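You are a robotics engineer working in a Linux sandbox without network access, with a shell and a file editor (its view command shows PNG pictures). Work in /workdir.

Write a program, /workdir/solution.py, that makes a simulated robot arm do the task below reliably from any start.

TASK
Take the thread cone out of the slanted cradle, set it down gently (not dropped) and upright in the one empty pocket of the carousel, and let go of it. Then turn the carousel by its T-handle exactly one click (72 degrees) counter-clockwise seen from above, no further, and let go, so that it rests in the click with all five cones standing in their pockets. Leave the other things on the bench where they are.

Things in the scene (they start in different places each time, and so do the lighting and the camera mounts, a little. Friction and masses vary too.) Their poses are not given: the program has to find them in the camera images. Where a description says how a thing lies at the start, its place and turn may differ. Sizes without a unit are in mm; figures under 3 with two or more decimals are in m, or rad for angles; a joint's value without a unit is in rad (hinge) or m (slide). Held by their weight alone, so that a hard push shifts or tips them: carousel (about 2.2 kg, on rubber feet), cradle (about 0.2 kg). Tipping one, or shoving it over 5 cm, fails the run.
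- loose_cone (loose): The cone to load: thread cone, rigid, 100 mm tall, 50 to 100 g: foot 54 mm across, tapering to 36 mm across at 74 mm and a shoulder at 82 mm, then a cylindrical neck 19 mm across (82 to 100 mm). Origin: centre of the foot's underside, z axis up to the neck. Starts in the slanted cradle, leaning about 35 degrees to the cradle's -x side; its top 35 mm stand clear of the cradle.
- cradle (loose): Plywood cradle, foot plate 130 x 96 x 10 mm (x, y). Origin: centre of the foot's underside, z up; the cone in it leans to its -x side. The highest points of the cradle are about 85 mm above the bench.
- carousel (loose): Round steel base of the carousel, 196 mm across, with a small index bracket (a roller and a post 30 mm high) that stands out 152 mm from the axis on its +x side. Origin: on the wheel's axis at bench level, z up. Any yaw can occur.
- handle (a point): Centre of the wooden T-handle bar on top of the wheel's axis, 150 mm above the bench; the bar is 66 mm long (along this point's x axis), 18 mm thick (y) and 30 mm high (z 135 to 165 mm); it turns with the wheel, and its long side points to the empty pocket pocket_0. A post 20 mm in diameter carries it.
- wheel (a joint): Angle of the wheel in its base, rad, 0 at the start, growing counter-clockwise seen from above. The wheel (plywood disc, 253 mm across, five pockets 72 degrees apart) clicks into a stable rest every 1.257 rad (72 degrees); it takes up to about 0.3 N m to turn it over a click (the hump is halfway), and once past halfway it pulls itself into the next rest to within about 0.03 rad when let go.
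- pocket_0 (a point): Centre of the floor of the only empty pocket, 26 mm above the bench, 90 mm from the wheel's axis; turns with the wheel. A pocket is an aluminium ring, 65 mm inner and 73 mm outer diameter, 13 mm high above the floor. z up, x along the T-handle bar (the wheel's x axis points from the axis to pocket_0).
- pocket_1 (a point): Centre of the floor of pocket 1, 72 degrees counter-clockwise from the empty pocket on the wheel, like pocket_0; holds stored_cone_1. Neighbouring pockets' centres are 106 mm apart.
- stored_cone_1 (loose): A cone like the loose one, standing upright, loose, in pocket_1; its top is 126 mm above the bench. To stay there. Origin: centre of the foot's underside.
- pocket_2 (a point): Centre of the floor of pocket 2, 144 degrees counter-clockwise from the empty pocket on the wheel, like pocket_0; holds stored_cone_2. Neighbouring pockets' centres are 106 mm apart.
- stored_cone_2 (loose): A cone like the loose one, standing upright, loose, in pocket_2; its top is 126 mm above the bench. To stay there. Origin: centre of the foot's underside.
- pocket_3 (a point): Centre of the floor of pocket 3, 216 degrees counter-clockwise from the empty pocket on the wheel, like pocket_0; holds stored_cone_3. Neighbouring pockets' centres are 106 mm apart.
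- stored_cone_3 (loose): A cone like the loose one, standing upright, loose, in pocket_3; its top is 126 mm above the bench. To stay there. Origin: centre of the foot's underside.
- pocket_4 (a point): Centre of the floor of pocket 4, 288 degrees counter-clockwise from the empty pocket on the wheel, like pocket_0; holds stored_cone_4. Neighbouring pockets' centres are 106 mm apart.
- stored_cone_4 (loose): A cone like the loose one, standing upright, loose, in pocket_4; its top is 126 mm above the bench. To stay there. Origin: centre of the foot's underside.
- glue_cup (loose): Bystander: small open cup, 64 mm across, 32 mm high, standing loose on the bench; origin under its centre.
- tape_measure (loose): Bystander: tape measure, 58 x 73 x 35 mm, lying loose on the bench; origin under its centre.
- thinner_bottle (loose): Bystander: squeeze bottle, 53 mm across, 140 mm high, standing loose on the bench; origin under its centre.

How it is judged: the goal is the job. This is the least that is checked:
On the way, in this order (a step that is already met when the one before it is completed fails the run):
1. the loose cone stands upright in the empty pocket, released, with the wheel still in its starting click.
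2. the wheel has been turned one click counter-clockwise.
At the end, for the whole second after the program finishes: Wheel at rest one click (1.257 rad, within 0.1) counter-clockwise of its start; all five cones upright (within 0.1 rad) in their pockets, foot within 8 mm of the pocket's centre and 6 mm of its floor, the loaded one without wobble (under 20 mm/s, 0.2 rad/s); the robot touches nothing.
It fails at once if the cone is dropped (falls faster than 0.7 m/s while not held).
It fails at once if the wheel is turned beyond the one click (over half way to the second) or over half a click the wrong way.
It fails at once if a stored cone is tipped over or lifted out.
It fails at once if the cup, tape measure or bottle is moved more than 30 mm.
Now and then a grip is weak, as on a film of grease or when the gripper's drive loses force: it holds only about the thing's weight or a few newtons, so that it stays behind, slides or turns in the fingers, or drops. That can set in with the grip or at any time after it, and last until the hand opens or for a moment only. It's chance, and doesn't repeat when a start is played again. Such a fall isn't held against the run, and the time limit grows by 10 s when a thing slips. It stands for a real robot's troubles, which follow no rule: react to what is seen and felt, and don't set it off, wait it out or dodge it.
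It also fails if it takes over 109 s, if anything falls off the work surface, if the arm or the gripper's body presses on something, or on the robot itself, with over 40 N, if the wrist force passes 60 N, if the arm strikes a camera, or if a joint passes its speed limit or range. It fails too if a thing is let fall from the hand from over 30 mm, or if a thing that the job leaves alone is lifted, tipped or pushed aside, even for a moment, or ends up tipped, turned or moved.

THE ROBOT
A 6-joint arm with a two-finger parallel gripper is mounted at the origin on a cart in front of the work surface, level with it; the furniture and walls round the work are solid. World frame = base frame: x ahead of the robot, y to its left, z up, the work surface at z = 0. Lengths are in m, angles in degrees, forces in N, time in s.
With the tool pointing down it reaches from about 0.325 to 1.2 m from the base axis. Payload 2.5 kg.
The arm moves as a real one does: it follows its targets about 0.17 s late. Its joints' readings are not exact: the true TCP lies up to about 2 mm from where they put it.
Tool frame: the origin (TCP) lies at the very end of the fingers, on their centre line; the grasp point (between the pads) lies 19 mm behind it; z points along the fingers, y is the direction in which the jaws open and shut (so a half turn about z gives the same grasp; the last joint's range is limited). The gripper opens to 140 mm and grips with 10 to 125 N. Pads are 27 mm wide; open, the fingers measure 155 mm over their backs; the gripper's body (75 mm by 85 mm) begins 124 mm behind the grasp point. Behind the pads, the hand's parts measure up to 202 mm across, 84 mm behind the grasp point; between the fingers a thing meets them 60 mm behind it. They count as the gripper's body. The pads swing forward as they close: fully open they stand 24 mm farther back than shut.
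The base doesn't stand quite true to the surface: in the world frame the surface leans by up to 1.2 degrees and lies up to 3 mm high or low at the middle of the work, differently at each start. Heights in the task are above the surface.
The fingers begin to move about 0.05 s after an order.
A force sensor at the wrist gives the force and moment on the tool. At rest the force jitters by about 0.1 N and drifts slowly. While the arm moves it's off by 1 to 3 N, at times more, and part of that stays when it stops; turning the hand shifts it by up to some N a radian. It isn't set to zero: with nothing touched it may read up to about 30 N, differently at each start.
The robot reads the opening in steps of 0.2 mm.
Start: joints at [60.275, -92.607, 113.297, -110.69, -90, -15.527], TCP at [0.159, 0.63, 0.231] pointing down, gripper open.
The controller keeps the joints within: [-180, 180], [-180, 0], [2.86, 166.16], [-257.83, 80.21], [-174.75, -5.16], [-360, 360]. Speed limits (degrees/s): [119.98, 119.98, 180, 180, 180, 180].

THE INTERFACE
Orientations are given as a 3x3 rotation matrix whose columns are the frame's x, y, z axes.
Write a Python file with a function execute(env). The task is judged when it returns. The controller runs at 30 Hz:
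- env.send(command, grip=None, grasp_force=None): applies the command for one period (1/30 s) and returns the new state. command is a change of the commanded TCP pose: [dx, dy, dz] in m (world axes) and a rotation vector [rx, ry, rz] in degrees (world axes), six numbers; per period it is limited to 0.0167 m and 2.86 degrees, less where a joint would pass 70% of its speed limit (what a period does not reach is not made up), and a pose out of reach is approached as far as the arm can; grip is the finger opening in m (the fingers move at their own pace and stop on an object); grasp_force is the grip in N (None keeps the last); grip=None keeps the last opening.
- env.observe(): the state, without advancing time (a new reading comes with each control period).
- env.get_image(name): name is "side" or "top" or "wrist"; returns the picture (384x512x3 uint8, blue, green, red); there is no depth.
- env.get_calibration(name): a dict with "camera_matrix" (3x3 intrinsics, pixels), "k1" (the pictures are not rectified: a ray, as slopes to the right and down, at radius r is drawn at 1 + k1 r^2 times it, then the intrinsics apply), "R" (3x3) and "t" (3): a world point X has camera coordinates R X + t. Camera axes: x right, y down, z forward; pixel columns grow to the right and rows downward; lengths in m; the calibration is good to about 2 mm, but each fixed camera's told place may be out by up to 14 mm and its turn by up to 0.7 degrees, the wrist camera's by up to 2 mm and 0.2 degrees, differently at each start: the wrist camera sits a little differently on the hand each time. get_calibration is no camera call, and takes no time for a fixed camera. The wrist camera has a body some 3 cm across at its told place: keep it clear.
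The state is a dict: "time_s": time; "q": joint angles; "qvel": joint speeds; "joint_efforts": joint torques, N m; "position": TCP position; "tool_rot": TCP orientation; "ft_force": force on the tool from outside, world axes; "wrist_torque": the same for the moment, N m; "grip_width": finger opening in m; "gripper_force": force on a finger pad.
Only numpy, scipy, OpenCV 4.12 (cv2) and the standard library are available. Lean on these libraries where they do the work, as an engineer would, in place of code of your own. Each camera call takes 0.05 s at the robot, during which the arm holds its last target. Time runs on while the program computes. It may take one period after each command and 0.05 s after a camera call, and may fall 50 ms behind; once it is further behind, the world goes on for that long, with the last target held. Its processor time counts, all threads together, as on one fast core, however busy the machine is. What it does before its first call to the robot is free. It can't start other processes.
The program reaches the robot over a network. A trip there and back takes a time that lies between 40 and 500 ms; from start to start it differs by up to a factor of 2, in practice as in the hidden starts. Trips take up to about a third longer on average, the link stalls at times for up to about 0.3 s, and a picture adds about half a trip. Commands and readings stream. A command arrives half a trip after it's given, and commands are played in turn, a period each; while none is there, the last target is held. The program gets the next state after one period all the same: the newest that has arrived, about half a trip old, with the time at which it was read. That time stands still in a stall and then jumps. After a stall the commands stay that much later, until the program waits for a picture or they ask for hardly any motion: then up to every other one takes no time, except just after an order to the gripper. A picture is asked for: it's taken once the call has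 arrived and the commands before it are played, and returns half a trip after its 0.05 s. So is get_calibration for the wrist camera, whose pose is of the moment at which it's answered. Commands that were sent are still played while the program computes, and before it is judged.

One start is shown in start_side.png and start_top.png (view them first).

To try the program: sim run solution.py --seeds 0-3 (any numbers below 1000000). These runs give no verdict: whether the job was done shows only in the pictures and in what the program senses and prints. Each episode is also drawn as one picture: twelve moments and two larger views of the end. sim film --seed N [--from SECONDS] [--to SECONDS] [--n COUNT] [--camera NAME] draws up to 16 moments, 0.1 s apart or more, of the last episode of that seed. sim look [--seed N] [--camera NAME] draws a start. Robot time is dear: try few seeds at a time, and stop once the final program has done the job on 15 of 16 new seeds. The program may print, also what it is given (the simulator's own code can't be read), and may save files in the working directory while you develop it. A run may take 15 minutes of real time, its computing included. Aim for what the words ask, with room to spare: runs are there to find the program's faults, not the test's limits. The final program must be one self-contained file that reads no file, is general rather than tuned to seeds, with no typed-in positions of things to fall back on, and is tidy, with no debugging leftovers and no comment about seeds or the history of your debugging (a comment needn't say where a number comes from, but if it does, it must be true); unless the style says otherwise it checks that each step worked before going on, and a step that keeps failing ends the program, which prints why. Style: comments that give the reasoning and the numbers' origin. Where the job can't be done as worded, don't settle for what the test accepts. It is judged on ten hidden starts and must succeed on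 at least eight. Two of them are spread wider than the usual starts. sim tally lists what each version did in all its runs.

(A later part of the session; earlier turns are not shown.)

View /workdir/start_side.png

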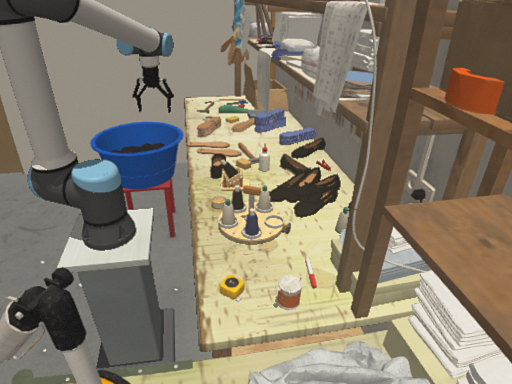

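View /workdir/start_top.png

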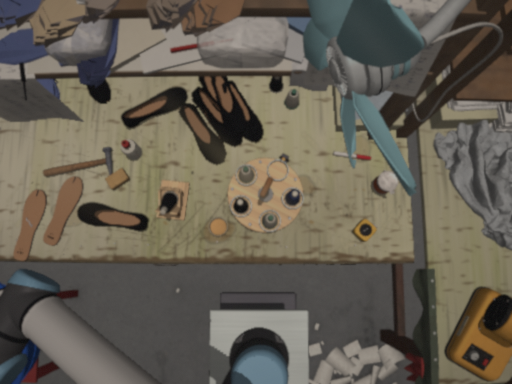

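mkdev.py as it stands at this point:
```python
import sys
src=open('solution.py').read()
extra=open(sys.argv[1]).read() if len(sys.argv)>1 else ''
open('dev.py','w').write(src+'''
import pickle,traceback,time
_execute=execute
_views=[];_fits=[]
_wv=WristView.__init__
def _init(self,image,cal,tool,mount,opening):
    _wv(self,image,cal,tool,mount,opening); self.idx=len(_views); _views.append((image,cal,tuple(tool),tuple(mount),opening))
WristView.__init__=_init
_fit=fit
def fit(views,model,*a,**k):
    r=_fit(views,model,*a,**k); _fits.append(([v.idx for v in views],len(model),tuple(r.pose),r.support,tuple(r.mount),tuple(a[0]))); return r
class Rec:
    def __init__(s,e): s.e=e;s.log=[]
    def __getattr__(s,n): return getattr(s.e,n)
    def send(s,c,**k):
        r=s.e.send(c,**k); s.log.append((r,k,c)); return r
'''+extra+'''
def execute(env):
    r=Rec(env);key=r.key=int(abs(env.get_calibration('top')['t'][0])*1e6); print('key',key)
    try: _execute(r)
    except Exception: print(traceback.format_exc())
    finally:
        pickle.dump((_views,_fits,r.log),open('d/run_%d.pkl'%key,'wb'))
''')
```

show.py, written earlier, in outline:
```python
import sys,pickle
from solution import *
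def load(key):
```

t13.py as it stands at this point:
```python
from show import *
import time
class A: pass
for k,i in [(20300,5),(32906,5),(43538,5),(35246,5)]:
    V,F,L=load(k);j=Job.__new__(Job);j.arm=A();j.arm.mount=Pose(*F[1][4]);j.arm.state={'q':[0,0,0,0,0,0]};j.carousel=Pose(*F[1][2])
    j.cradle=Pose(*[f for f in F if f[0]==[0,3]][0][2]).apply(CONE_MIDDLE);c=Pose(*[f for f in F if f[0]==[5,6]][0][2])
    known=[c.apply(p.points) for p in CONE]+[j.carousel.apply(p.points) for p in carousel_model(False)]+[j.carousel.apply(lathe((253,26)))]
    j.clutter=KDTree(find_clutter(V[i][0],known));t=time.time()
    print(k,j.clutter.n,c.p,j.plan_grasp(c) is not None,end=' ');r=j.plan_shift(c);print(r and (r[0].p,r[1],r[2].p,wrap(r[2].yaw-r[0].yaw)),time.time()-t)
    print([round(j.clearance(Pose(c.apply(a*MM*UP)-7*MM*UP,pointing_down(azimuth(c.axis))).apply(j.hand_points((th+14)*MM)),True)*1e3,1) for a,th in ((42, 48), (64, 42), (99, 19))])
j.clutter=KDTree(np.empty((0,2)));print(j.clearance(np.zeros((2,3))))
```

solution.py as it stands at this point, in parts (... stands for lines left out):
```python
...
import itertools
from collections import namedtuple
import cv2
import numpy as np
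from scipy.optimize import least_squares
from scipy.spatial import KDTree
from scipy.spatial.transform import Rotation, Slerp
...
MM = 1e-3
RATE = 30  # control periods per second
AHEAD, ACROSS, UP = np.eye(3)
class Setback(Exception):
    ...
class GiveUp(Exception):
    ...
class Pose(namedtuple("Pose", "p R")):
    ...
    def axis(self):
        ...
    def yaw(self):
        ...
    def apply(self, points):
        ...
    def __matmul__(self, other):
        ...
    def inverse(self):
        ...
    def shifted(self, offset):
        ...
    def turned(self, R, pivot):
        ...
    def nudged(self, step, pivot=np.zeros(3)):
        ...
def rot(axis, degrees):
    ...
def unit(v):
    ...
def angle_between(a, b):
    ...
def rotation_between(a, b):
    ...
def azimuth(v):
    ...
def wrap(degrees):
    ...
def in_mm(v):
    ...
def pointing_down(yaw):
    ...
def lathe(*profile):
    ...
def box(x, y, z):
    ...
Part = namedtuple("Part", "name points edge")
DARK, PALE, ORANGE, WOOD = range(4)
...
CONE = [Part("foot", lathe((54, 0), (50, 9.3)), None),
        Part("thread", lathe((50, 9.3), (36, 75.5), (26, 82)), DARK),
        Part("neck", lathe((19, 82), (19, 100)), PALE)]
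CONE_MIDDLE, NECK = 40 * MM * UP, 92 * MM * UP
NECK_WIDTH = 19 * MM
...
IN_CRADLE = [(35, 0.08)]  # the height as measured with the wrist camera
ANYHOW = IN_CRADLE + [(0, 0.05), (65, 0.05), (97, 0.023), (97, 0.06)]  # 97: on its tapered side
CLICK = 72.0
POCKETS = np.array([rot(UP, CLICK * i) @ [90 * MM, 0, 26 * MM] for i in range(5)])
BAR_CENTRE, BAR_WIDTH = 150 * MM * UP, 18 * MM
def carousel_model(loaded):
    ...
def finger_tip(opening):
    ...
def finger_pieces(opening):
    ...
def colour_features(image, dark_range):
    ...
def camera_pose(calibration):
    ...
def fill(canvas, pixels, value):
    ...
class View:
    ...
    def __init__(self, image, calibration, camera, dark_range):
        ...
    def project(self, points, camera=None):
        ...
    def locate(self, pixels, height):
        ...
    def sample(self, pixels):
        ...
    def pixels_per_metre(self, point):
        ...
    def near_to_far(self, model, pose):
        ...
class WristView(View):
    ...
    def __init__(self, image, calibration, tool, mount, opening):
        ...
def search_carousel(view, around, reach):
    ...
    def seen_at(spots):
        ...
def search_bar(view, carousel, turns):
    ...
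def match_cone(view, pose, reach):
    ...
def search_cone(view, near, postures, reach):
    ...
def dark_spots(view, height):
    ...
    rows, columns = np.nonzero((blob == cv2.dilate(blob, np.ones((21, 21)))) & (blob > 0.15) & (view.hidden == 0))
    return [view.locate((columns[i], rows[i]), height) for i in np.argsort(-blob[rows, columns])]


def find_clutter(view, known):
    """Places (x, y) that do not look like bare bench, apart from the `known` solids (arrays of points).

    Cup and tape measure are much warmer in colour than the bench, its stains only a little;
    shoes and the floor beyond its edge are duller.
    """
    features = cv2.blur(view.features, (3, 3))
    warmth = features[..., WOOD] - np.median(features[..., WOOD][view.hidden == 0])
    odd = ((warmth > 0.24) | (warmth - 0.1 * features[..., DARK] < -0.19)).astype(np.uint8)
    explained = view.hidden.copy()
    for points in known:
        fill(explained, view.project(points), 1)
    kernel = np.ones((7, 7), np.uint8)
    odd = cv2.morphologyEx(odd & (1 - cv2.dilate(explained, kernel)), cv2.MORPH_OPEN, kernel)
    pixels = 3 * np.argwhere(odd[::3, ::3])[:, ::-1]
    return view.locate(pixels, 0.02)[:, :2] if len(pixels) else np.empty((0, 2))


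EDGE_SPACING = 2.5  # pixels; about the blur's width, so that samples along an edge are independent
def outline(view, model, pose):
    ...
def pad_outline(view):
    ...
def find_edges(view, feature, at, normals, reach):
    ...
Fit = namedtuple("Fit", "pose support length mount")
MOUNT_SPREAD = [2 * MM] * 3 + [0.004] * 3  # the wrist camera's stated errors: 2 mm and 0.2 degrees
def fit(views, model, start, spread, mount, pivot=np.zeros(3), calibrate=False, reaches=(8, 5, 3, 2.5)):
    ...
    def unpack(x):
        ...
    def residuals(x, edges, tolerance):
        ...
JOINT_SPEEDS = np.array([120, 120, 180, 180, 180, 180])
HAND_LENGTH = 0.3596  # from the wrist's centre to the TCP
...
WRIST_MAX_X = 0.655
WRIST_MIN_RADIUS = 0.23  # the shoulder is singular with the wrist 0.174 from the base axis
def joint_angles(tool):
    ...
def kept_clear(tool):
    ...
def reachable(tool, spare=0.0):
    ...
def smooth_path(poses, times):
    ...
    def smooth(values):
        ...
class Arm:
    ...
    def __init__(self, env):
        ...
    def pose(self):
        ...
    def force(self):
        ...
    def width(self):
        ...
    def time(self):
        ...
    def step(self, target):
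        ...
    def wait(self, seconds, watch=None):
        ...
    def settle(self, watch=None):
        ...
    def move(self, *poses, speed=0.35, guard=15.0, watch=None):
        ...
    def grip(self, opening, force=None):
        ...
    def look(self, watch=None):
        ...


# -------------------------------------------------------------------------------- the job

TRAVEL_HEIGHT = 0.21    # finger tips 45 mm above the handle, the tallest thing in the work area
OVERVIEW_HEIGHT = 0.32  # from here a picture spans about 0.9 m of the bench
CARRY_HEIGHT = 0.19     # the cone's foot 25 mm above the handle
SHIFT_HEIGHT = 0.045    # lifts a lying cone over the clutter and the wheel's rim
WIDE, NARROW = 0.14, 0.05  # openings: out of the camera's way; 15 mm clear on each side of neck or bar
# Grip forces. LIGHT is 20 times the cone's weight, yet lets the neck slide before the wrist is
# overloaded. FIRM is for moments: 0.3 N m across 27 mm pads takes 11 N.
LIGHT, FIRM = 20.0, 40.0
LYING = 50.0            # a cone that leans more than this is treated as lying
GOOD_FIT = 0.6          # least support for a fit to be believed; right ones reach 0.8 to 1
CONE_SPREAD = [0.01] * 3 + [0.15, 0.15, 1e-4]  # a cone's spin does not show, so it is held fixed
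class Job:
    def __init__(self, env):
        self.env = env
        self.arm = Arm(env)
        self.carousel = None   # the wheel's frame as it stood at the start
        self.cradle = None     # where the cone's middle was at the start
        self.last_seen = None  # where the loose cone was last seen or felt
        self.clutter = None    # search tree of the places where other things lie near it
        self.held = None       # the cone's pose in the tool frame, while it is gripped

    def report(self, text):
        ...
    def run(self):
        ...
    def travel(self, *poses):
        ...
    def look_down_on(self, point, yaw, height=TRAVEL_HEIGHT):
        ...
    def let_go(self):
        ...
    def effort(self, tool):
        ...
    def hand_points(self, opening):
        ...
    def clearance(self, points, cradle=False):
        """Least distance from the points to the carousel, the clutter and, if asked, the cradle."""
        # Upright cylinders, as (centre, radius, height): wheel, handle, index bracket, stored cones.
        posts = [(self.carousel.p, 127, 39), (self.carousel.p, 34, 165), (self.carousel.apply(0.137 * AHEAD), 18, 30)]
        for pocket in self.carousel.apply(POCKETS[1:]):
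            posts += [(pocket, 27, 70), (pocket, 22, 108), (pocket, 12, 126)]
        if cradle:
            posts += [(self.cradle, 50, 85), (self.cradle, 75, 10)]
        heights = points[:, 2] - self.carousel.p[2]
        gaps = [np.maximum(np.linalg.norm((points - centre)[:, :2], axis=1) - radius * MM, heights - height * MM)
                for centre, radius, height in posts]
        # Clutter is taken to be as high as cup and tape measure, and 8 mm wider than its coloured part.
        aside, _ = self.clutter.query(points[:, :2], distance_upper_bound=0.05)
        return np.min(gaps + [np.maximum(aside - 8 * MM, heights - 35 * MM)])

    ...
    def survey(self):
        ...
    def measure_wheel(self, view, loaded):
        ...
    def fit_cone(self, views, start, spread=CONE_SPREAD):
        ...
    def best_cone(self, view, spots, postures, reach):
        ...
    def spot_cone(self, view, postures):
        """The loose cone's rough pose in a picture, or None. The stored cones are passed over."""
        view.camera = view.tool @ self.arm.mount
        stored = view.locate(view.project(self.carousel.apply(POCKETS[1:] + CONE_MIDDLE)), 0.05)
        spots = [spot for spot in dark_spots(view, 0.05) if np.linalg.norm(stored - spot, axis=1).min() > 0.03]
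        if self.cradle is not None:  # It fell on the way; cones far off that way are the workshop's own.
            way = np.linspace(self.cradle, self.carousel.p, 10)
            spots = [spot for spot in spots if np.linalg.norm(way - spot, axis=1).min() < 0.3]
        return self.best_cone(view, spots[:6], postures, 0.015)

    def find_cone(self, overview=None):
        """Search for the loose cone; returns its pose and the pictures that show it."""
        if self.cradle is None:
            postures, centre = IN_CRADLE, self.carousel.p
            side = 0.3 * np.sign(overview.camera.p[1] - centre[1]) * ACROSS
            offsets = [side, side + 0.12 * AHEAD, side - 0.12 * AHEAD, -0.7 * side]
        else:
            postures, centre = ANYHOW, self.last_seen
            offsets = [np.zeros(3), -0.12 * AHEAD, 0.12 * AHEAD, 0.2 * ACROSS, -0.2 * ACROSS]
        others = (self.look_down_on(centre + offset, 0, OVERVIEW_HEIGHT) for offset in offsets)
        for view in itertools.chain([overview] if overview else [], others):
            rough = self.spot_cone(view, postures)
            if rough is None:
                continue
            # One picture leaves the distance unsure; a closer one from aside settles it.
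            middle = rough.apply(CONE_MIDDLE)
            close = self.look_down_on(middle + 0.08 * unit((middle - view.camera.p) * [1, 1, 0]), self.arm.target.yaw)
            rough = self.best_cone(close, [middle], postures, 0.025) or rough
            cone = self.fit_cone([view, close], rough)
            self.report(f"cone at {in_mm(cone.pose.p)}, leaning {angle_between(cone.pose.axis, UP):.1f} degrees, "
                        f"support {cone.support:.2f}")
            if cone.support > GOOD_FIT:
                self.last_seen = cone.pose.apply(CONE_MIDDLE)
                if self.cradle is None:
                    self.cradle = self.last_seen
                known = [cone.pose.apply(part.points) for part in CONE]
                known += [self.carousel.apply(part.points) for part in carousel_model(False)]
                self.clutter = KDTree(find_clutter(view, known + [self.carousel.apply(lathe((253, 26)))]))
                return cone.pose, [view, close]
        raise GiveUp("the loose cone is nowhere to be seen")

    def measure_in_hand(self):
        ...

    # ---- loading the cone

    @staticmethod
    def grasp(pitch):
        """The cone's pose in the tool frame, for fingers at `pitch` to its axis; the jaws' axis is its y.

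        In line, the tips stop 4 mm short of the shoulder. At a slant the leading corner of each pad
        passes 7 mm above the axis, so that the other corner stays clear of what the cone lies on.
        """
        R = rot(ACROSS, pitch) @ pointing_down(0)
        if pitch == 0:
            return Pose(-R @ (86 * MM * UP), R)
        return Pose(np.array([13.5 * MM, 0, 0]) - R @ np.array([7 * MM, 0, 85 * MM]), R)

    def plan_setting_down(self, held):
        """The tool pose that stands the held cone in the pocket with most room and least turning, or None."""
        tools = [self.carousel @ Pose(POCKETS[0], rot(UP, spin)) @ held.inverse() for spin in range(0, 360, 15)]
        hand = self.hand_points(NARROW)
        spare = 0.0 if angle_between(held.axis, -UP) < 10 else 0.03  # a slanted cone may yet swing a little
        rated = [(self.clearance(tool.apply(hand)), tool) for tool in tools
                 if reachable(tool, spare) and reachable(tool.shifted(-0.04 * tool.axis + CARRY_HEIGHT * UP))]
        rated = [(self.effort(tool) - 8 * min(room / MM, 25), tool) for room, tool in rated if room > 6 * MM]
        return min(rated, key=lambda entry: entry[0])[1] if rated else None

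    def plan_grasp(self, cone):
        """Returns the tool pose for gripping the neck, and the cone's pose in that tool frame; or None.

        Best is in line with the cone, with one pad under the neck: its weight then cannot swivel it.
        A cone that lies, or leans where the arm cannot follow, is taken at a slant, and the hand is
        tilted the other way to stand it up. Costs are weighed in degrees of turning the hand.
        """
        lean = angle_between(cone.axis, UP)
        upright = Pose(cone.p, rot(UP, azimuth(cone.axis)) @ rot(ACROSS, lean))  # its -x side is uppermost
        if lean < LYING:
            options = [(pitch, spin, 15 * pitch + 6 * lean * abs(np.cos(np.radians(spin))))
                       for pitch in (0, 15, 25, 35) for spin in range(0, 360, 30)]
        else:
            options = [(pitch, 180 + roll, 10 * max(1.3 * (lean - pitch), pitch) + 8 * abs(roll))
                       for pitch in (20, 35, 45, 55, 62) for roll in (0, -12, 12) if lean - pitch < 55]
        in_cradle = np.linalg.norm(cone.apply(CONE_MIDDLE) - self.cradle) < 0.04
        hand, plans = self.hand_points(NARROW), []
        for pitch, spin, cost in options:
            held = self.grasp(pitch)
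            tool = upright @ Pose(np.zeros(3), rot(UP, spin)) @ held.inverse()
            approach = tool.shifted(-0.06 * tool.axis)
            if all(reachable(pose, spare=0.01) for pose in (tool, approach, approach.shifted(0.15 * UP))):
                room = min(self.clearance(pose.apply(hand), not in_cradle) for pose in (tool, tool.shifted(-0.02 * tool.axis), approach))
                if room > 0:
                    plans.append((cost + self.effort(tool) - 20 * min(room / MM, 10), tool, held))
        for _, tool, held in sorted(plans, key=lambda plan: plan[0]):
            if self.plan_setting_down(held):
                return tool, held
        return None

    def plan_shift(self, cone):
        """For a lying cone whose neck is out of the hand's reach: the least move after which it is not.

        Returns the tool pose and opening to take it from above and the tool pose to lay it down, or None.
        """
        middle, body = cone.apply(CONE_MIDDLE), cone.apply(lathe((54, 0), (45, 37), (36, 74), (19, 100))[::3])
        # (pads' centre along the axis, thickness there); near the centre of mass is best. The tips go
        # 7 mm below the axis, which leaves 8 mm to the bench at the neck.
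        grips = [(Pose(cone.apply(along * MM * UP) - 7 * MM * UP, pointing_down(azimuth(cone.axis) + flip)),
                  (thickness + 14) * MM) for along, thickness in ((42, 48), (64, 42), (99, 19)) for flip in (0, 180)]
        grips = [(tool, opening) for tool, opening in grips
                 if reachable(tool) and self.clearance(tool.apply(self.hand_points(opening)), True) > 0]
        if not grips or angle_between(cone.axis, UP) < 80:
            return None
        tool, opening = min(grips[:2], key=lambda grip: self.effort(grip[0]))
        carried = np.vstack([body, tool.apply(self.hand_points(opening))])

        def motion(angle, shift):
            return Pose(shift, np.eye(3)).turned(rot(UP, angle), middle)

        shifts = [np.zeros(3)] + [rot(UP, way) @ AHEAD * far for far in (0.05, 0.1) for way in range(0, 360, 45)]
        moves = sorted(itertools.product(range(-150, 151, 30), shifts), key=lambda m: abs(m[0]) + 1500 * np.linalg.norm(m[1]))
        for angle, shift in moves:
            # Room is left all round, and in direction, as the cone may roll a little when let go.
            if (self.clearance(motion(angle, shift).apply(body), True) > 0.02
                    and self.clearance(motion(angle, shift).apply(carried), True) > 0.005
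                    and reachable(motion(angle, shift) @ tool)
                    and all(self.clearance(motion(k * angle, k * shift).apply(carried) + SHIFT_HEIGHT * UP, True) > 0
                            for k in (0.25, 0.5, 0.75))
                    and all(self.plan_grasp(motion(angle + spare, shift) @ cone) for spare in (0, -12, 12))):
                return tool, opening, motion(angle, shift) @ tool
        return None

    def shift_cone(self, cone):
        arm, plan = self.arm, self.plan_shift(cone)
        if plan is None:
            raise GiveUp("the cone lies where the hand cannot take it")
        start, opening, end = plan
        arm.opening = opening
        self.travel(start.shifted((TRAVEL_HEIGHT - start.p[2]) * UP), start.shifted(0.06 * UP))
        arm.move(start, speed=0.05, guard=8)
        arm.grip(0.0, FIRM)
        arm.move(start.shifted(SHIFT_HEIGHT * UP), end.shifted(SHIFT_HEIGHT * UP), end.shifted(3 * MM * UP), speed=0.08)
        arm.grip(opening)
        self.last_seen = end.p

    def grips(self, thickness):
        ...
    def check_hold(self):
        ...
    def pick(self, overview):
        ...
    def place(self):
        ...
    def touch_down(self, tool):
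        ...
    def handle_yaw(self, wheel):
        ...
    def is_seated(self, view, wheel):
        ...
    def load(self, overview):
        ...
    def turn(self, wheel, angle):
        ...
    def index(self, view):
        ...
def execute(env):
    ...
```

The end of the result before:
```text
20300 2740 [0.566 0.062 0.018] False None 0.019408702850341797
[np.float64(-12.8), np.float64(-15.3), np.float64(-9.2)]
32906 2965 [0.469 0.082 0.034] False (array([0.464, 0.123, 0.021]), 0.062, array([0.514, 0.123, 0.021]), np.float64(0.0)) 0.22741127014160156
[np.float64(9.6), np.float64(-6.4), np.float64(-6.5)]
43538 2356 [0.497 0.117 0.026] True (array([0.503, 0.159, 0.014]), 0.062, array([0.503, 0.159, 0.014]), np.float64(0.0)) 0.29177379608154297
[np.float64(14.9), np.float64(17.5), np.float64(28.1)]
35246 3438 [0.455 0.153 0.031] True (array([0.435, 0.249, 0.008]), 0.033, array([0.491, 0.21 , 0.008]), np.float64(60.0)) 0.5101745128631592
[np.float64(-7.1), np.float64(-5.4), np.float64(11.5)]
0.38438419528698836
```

```bash
cd /workdir; python3 - <<'E'
s=open('solution.py').read()
def block(start,end,new):
    global s
    i=s.index(start);j=s.index(end,i); s=s[:i]+new+s[j:]
block("        # (pads' centre along","        grips = [(tool, opening) for tool","""        # Best first: across the body near its centre of mass, higher up, end to end, across the neck.
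        # The tips go 7 mm below the axis, which leaves 8 mm to the bench at the neck.
        grips = [(Pose(cone.apply(along * MM * UP) + (finger_tip(thickness * MM) - 7) * MM * UP,
                       pointing_down(azimuth(cone.axis) + yaw + flip)), (thickness + 14) * MM)
                 for along, thickness, yaw in ((42, 48, 0), (64, 42, 0), (50, 104, 90), (99, 19, 0)) for flip in (0, 180)]
""")
open('solution.py','w').write(s)
E
cat > inj.py <<'E'
_DELAY={32906:66,5424:56,16943:60,11378:64}
_send=Rec.send
def _s(s,c,**k):
    if not hasattr(s,'n'): s.n=0;s.m=0;s.d=_DELAY.get(s.key,10**6)
    if s.n or (s.log and s.log[-1][0]['gripper_force']>10): s.n+=1
    if s.d<s.n<s.d+8: k['grip']=0.024
    if s.key in (35246,39308):
        if s.m or (s.log and s.log[-1][0]['gripper_force']>30): s.m+=1
        if {35246:42,39308:10}[s.key]<s.m<125: k['grip']=0.036 if s.key==35246 else 0.05
    return _send(s,c,**k)
Rec.send=_s
E
python3 mkdev.py inj.py; sim run dev.py --seeds 4,6,11,25,2
```

```text
seed 4: ran (75.07 s, 4.33 s of it while the program computed)
  peaks (forces smoothed over 0.04 s; joint_speed as a share of its limit): {'wrist_N': 10.74, 'joint_speed': 0.59}
  printed:
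    key 32906
      8.9 s  carousel at (549.1, -73.8, 2.8) mm, yaw -150.9, support 0.98
     12.4 s  cone at (526.3, 299.7, 45.6) mm, leaning 34.4 degrees, support 0.95
     14.7 s  cone from close by: moved (-0.3, 0.2, -0.6) mm, support 0.94
     17.3 s  gripped 17.4 mm
     20.0 s  the cone slipped out of the fingers
     27.0 s  cone at (475.6, 93.2, 36.3) mm, leaning 98.5 degrees, support 0.88
     35.1 s  the cone lay awkwardly and was moved; it has to be measured again
     41.6 s  cone at (519.3, 93.1, 27.6) mm, leaning 99.2 degrees, support 0.94
     44.8 s  cone from close by: moved (-1.1, -0.8, 4.9) mm, support 0.90
     47.4 s  gripped 12.4 mm
     49.2 s  in hand: swung 16.0 degrees, neck moved (-1.4, -0.0, 0.9) mm, support 0.97
     54.3 s  in hand: swung 2.8 degrees, neck moved (-0.0, -0.1, 0.0) mm, support 0.95
     58.3 s  touched down +1.7 mm from the expected height
     63.0 s  in the pocket: 2.7 mm off centre, leaning 0.9, support 0.95
     63.0 s  wheel at 0.3 degrees, base moved (-0.3, 0.2, -0.2) mm
     66.5 s  gripped the bar, 16.3 mm
     73.5 s  wheel at 71.8 degrees, base moved (-0.2, 0.4, -0.1) mm
     73.5 s  in the pocket: 3.1 mm off centre, leaning 0.6, support 0.81
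     73.5 s  done: the cone is loaded and the wheel rests one click on
seed 6: ran (30.91 s, 2.97 s of it while the program computed)
  peaks (forces smoothed over 0.04 s; joint_speed as a share of its limit): {'wrist_N': 3.26, 'joint_speed': 0.48}
  printed:
    key 5424
      9.6 s  carousel at (532.8, -92.3, 1.8) mm, yaw -45.3, support 0.98
     13.1 s  cone at (475.1, 207.7, 46.6) mm, leaning 33.4 degrees, support 0.99
     15.5 s  cone from close by: moved (-0.6, -0.1, -0.6) mm, support 0.96
     18.1 s  gripped 17.4 mm
     20.8 s  the cone slipped out of the fingers
     28.7 s  cone at (480.7, 90.9, 36.3) mm, leaning 97.9 degrees, support 0.97
     28.7 s  stopped: the cone lies where the hand cannot take it
seed 11: ran (30.09 s, 2.67 s of it while the program computed)
  peaks (forces smoothed over 0.04 s; joint_speed as a share of its limit): {'wrist_N': 2.23, 'joint_speed': 0.59}
  printed:
    key 16943
      9.5 s  carousel at (516.5, -75.2, -2.7) mm, yaw -169.7, support 0.99
     12.8 s  cone at (482.5, 187.5, 38.4) mm, leaning 34.7 degrees, support 0.99
     15.3 s  cone from close by: moved (-0.4, 0.3, 0.4) mm, support 0.97
     17.9 s  gripped 17.4 mm
     20.6 s  the cone slipped out of the fingers
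     28.0 s  cone at (335.0, 25.3, 25.9) mm, leaning 98.1 degrees, support 0.92
     28.0 s  stopped: the cone lies where the hand cannot take it
seed 25: ran (29.37 s, 2.5 s of it while the program computed)
  peaks (forces smoothed over 0.04 s; joint_speed as a share of its limit): {'wrist_N': 3.22, 'joint_speed': 0.5}
  printed:
    key 11378
      9.3 s  carousel at (517.8, -130.3, 0.4) mm, yaw -47.7, support 0.99
     12.6 s  cone at (532.8, 194.5, 42.1) mm, leaning 34.1 degrees, support 0.98
     14.9 s  cone from close by: moved (-0.3, -0.3, -0.2) mm, support 0.97
     17.5 s  gripped 17.4 mm
     20.2 s  the cone slipped out of the fingers
     27.5 s  cone at (526.7, 87.1, 23.3) mm, leaning 90.5 degrees, support 0.97
     27.5 s  stopped: the cone lies where the hand cannot take it
seed 2: ran (56.6 s, 1.07 s of it while the program computed)
  peaks (forces smoothed over 0.04 s; joint_speed as a share of its limit): {'wrist_N': 11.72, 'joint_speed': 0.58}
  printed:
    key 39308
     10.1 s  carousel at (521.7, -97.2, -3.1) mm, yaw -147.0, support 1.00
     13.5 s  cone at (484.7, 185.1, 42.4) mm, leaning 33.2 degrees, support 0.96
     16.1 s  cone from close by: moved (-0.4, 0.4, 2.1) mm, support 0.93
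     18.9 s  gripped 17.4 mm
     24.1 s  in hand: swung 1.0 degrees, neck moved (-0.4, -0.1, -0.0) mm, support 0.89
     28.5 s  touched down +1.1 mm from the expected height
     32.9 s  in the pocket: 0.9 mm off centre, leaning 0.9, support 0.94
     32.9 s  wheel at 0.2 degrees, base moved (0.2, 0.0, 0.3) mm
     37.0 s  gripped the bar, 16.3 mm
     43.1 s  wheel at 0.5 degrees, base moved (0.2, -0.3, 0.2) mm
     47.6 s  gripped the bar, 16.3 mm
     55.0 s  wheel at 71.8 degrees, base moved (0.2, -0.2, 0.3) mm
     55.0 s  in the pocket: 0.5 mm off centre, leaning 0.9, support 0.98
     55.0 s  done: the cone is loaded and the wheel rests one click on
seed 2 drawn, picture: /workdir/pics/film_28_2.png
seed 4 drawn, picture: /workdir/pics/film_28_4.png
seed 6 drawn, picture: /workdir/pics/film_28_6.png
seed 11 drawn, picture: /workdir/pics/film_28_11.png
seed 25 drawn, picture: /workdir/pics/film_28_25.png
5 run
```

```bash
cd /workdir; cat > t13.py <<'E'
from show import *
import time
class A: pass
ims=[]
for k,i in [(20300,5),(5424,5),(16943,5),(11378,5)]:
    V,F,L=load(k);j=Job.__new__(Job);j.arm=A();j.arm.mount=Pose(*F[1][4]);j.arm.state={'q':[0,0,0,0,0,0]};j.carousel=Pose(*F[1][2])
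    j.cradle=Pose(*[f for f in F if f[0]==[0,3]][0][2]).apply(CONE_MIDDLE);c=Pose(*[f for f in F if f[0]==[5,6]][0][2])
    known=[c.apply(p.points) for p in CONE]+[j.carousel.apply(p.points) for p in carousel_model(False)]+[j.carousel.apply(lathe((253,26)))]
    j.clutter=KDTree(find_clutter(V[i][0],known));t=time.time()
    print(k,j.clutter.n,c.p,j.plan_grasp(c) is not None,end=' ');r=j.plan_shift(c);print(r and (r[0].p,r[1],r[2].p,wrap(r[2].yaw-r[0].yaw)),time.time()-t)
    print([round(j.clearance(Pose(c.apply(a*MM*UP)+(finger_tip(th*MM)-7)*MM*UP,pointing_down(azimuth(c.axis)+y)).apply(j.hand_points((th+14)*MM)),True)*1e3,1) for a,th,y in ((42, 48,0), (64, 42,0),(50,104,90), (99, 19,0))])
    v,im=V[6];im=im.copy()
    for p in v.project(np.c_[j.clutter.data,np.full(j.clutter.n,.02)]).astype(int): cv2.circle(im,tuple(p),0,(255,0,255))
    for r,z in ((100,85),(150,10)):
        for p in v.project(lathe((r,z))+j.cradle*[1,1,0]).astype(int): cv2.circle(im,tuple(p),1,(255,0,0))
    ims.append(cv2.resize(im,None,fx=1.7,fy=1.7))
cv2.imwrite('d/m.png',np.vstack([np.hstack(ims[:2]),np.hstack(ims[2:])]))
E
python3 t13.py
```

View /workdir/d/m.png

```text
20300 2740 [0.566 0.062 0.018] False None 0.023003816604614258
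[np.float64(-12.8), np.float64(-15.3), np.float64(-12.4), np.float64(-9.2)]
5424 3161 [0.481 0.091 0.036] False None 0.3983030319213867
[np.float64(4.7), np.float64(-6.0), np.float64(-0.8), np.float64(-6.3)]
16943 4089 [0.335 0.025 0.026] False None 0.07476997375488281
[np.float64(-7.7), np.float64(-6.7), np.float64(-2.8), np.float64(-7.5)]
11378 2509 [0.527 0.087 0.023] False None 0.04847550392150879
[np.float64(-6.8), np.float64(-26.0), np.float64(-8.4), np.float64(-22.4)]
```

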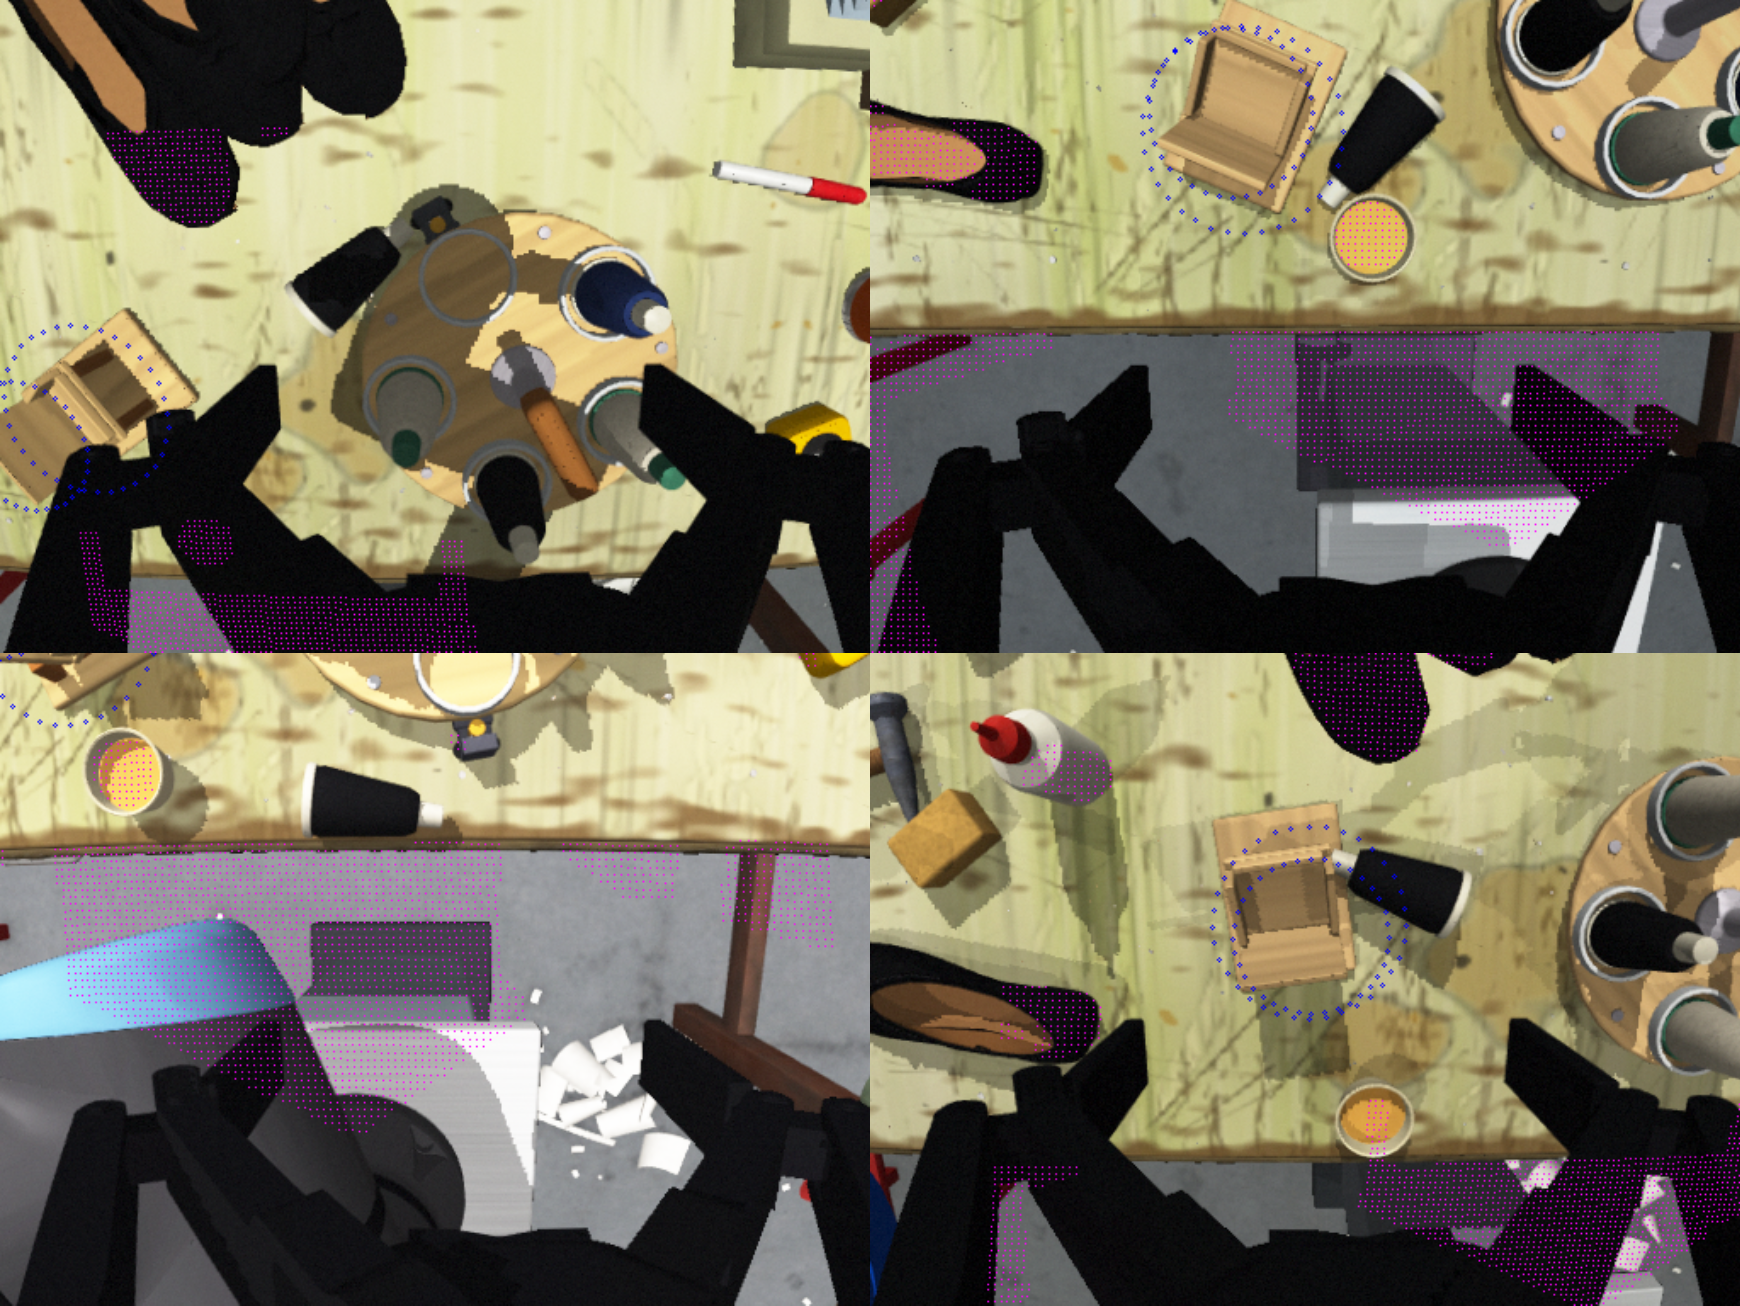

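```bash
cd /workdir; python3 - <<'E'
s=open('solution.py').read()
def rep(a,b):
    global s
    assert s.count(a)==1,(s.count(a),a); s=s.replace(a,b)
def block(start,end,new):
    global s
    i=s.index(start);j=s.index(end,i); s=s[:i]+new+s[j:]
rep("self.cradle = None     # where the cone's middle was at the start","self.cradle = None     # the cradle's frame, from how the cone first lay in it")
rep("""        if cradle:
            posts += [(self.cradle, 50, 85), (self.cradle, 75, 10)]
""","")
rep("""        # Clutter is taken""","""        if cradle:  # Two boxes, as (x from, x to, half width, height): foot plate, and trough as seen from above.
            x, y, _ = self.cradle.inverse().apply(points).T / MM
            gaps += [MM * np.max([low - x, x - high, np.abs(y) - half, heights / MM - top], axis=0)
                     for low, high, half, top in ((-65, 65, 48, 10), (-65, 35, 40, 85))]
        # Clutter is taken""")
rep("np.linspace(self.cradle, self.carousel.p, 10)","np.linspace(self.cradle.p, self.carousel.p, 10)")
rep("""                    self.cradle = self.last_seen
""","""                    self.cradle = Pose(cone.pose.p * [1, 1, 0], rot(UP, azimuth(-cone.pose.axis)))
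""")
rep("in_cradle = np.linalg.norm(cone.apply(CONE_MIDDLE) - self.cradle) < 0.04","in_cradle = np.linalg.norm((cone.apply(CONE_MIDDLE) - self.cradle.p)[:2]) < 0.05")
rep("""    pixels = 3 * np.argwhere(odd[::3, ::3])[:, ::-1]
    return view.locate(pixels, 0.02)[:, :2] if len(pixels) else np.empty((0, 2))
""","""    pixels = 3 * np.argwhere(odd[::3, ::3])[:, ::-1]
    places = view.locate(pixels, 0.02)[:, :2] if len(pixels) else np.empty((0, 2))
    return places[places[:, 0] > 0.325]  # Nearer than the arm's reach there is only the floor and the cart.
""")
rep("""    Cup and tape measure are much warmer in colour than the bench, its stains only a little;
    shoes and the floor beyond its edge are duller.""","""    Cup and tape measure are much warmer in colour than the bench, its stains only a little;
    bottle and shoes are duller.""")
rep("""        shifts = [np.zeros(3)] + [rot(UP, way) @ AHEAD * far for far in (0.05, 0.1) for way in range(0, 360, 45)]
""","""        shifts = [np.zeros(3)] + [rot(UP, way) @ AHEAD * far for far in (0.05, 0.1, 0.15, 0.2) for way in range(0, 360, 30)]
        # The bench surely reaches as far towards the robot as the wheel does; to the side, stay in the picture.
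        shifts = [shift for shift in shifts if (middle + shift)[0] > self.carousel.p[0] - 0.11]
""")
rep("; to the side, stay in the picture.",".")
rep("SHIFT_HEIGHT = 0.045    # lifts a lying cone over the clutter and the wheel's rim","SHIFT_HEIGHT = 0.09     # lifts a lying cone over the clutter and the cradle")
rep("end.shifted(3 * MM * UP), speed=0.08)","end.shifted(0.03 * UP), speed=0.2)\n        arm.move(end.shifted(3 * MM * UP), speed=0.05, guard=8)")
rep("        tool, opening = min(grips[:2]","        tool, opening = min(grips[:2]")
block("        In line, the tips stop 4 mm","    def plan_setting_down",'''        In line, the tips stop 4 mm short of the shoulder. At a slant the leading corner of each 27 mm pad
        passes above the axis, by just enough that the other corner clears the bench by 4 mm under a cone
        that lies flat (leaning 97 degrees, its axis 17 mm up at the shoulder).
        """
        R = rot(ACROSS, pitch) @ pointing_down(0)
        if pitch == 0:
            return Pose(-R @ (86 * MM * UP), R)
        above = min(4 + 27 * np.sin(np.radians(97 - pitch)) - 17, 8)
        return Pose(13.5 * MM * AHEAD - R @ np.array([above, 0, 84.5]) * MM, R)

''')
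open('solution.py','w').write(s)
s=open('t13.py').read()
s=s.replace("j.cradle=Pose(*[f for f in F if f[0]==[0,3]][0][2]).apply(CONE_MIDDLE)","c=Pose(*[f for f in F if f[0]==[0,3]][0][2]);j.cradle=Pose(c.p*[1,1,0],rot(UP,azimuth(-c.axis)))")
i=s.index("    v,im=V[6]");k=s.index("    ims.append")
s=s[:i]+"""    v,im=V[3];im=im.copy()
    for b in (box((-65,65),(-48,48),(10,)),box((-65,35),(-40,40),(70,))):
        for p in v.project(j.cradle.apply(b)).astype(int): cv2.circle(im,tuple(p),2,(255,0,0),-1)
"""+s[k:]
open('t13.py','w').write(s)
E
python3 t13.py
```

View /workdir/d/m.png

```text
20300 1052 [0.566 0.062 0.018] False None 0.022470474243164062
[np.float64(-12.8), np.float64(-15.3), np.float64(-12.4), np.float64(-9.2)]
5424 858 [0.481 0.091 0.036] False None 0.39186549186706543
[np.float64(4.7), np.float64(-6.0), np.float64(-0.8), np.float64(-6.3)]
16943 617 [0.335 0.025 0.026] True None 0.1981513500213623
[np.float64(23.8), np.float64(20.4), np.float64(26.1), np.float64(13.6)]
11378 856 [0.527 0.087 0.023] False None 0.041872501373291016
[np.float64(-1.6), np.float64(-17.4), np.float64(-15.9), np.float64(-29.0)]
```

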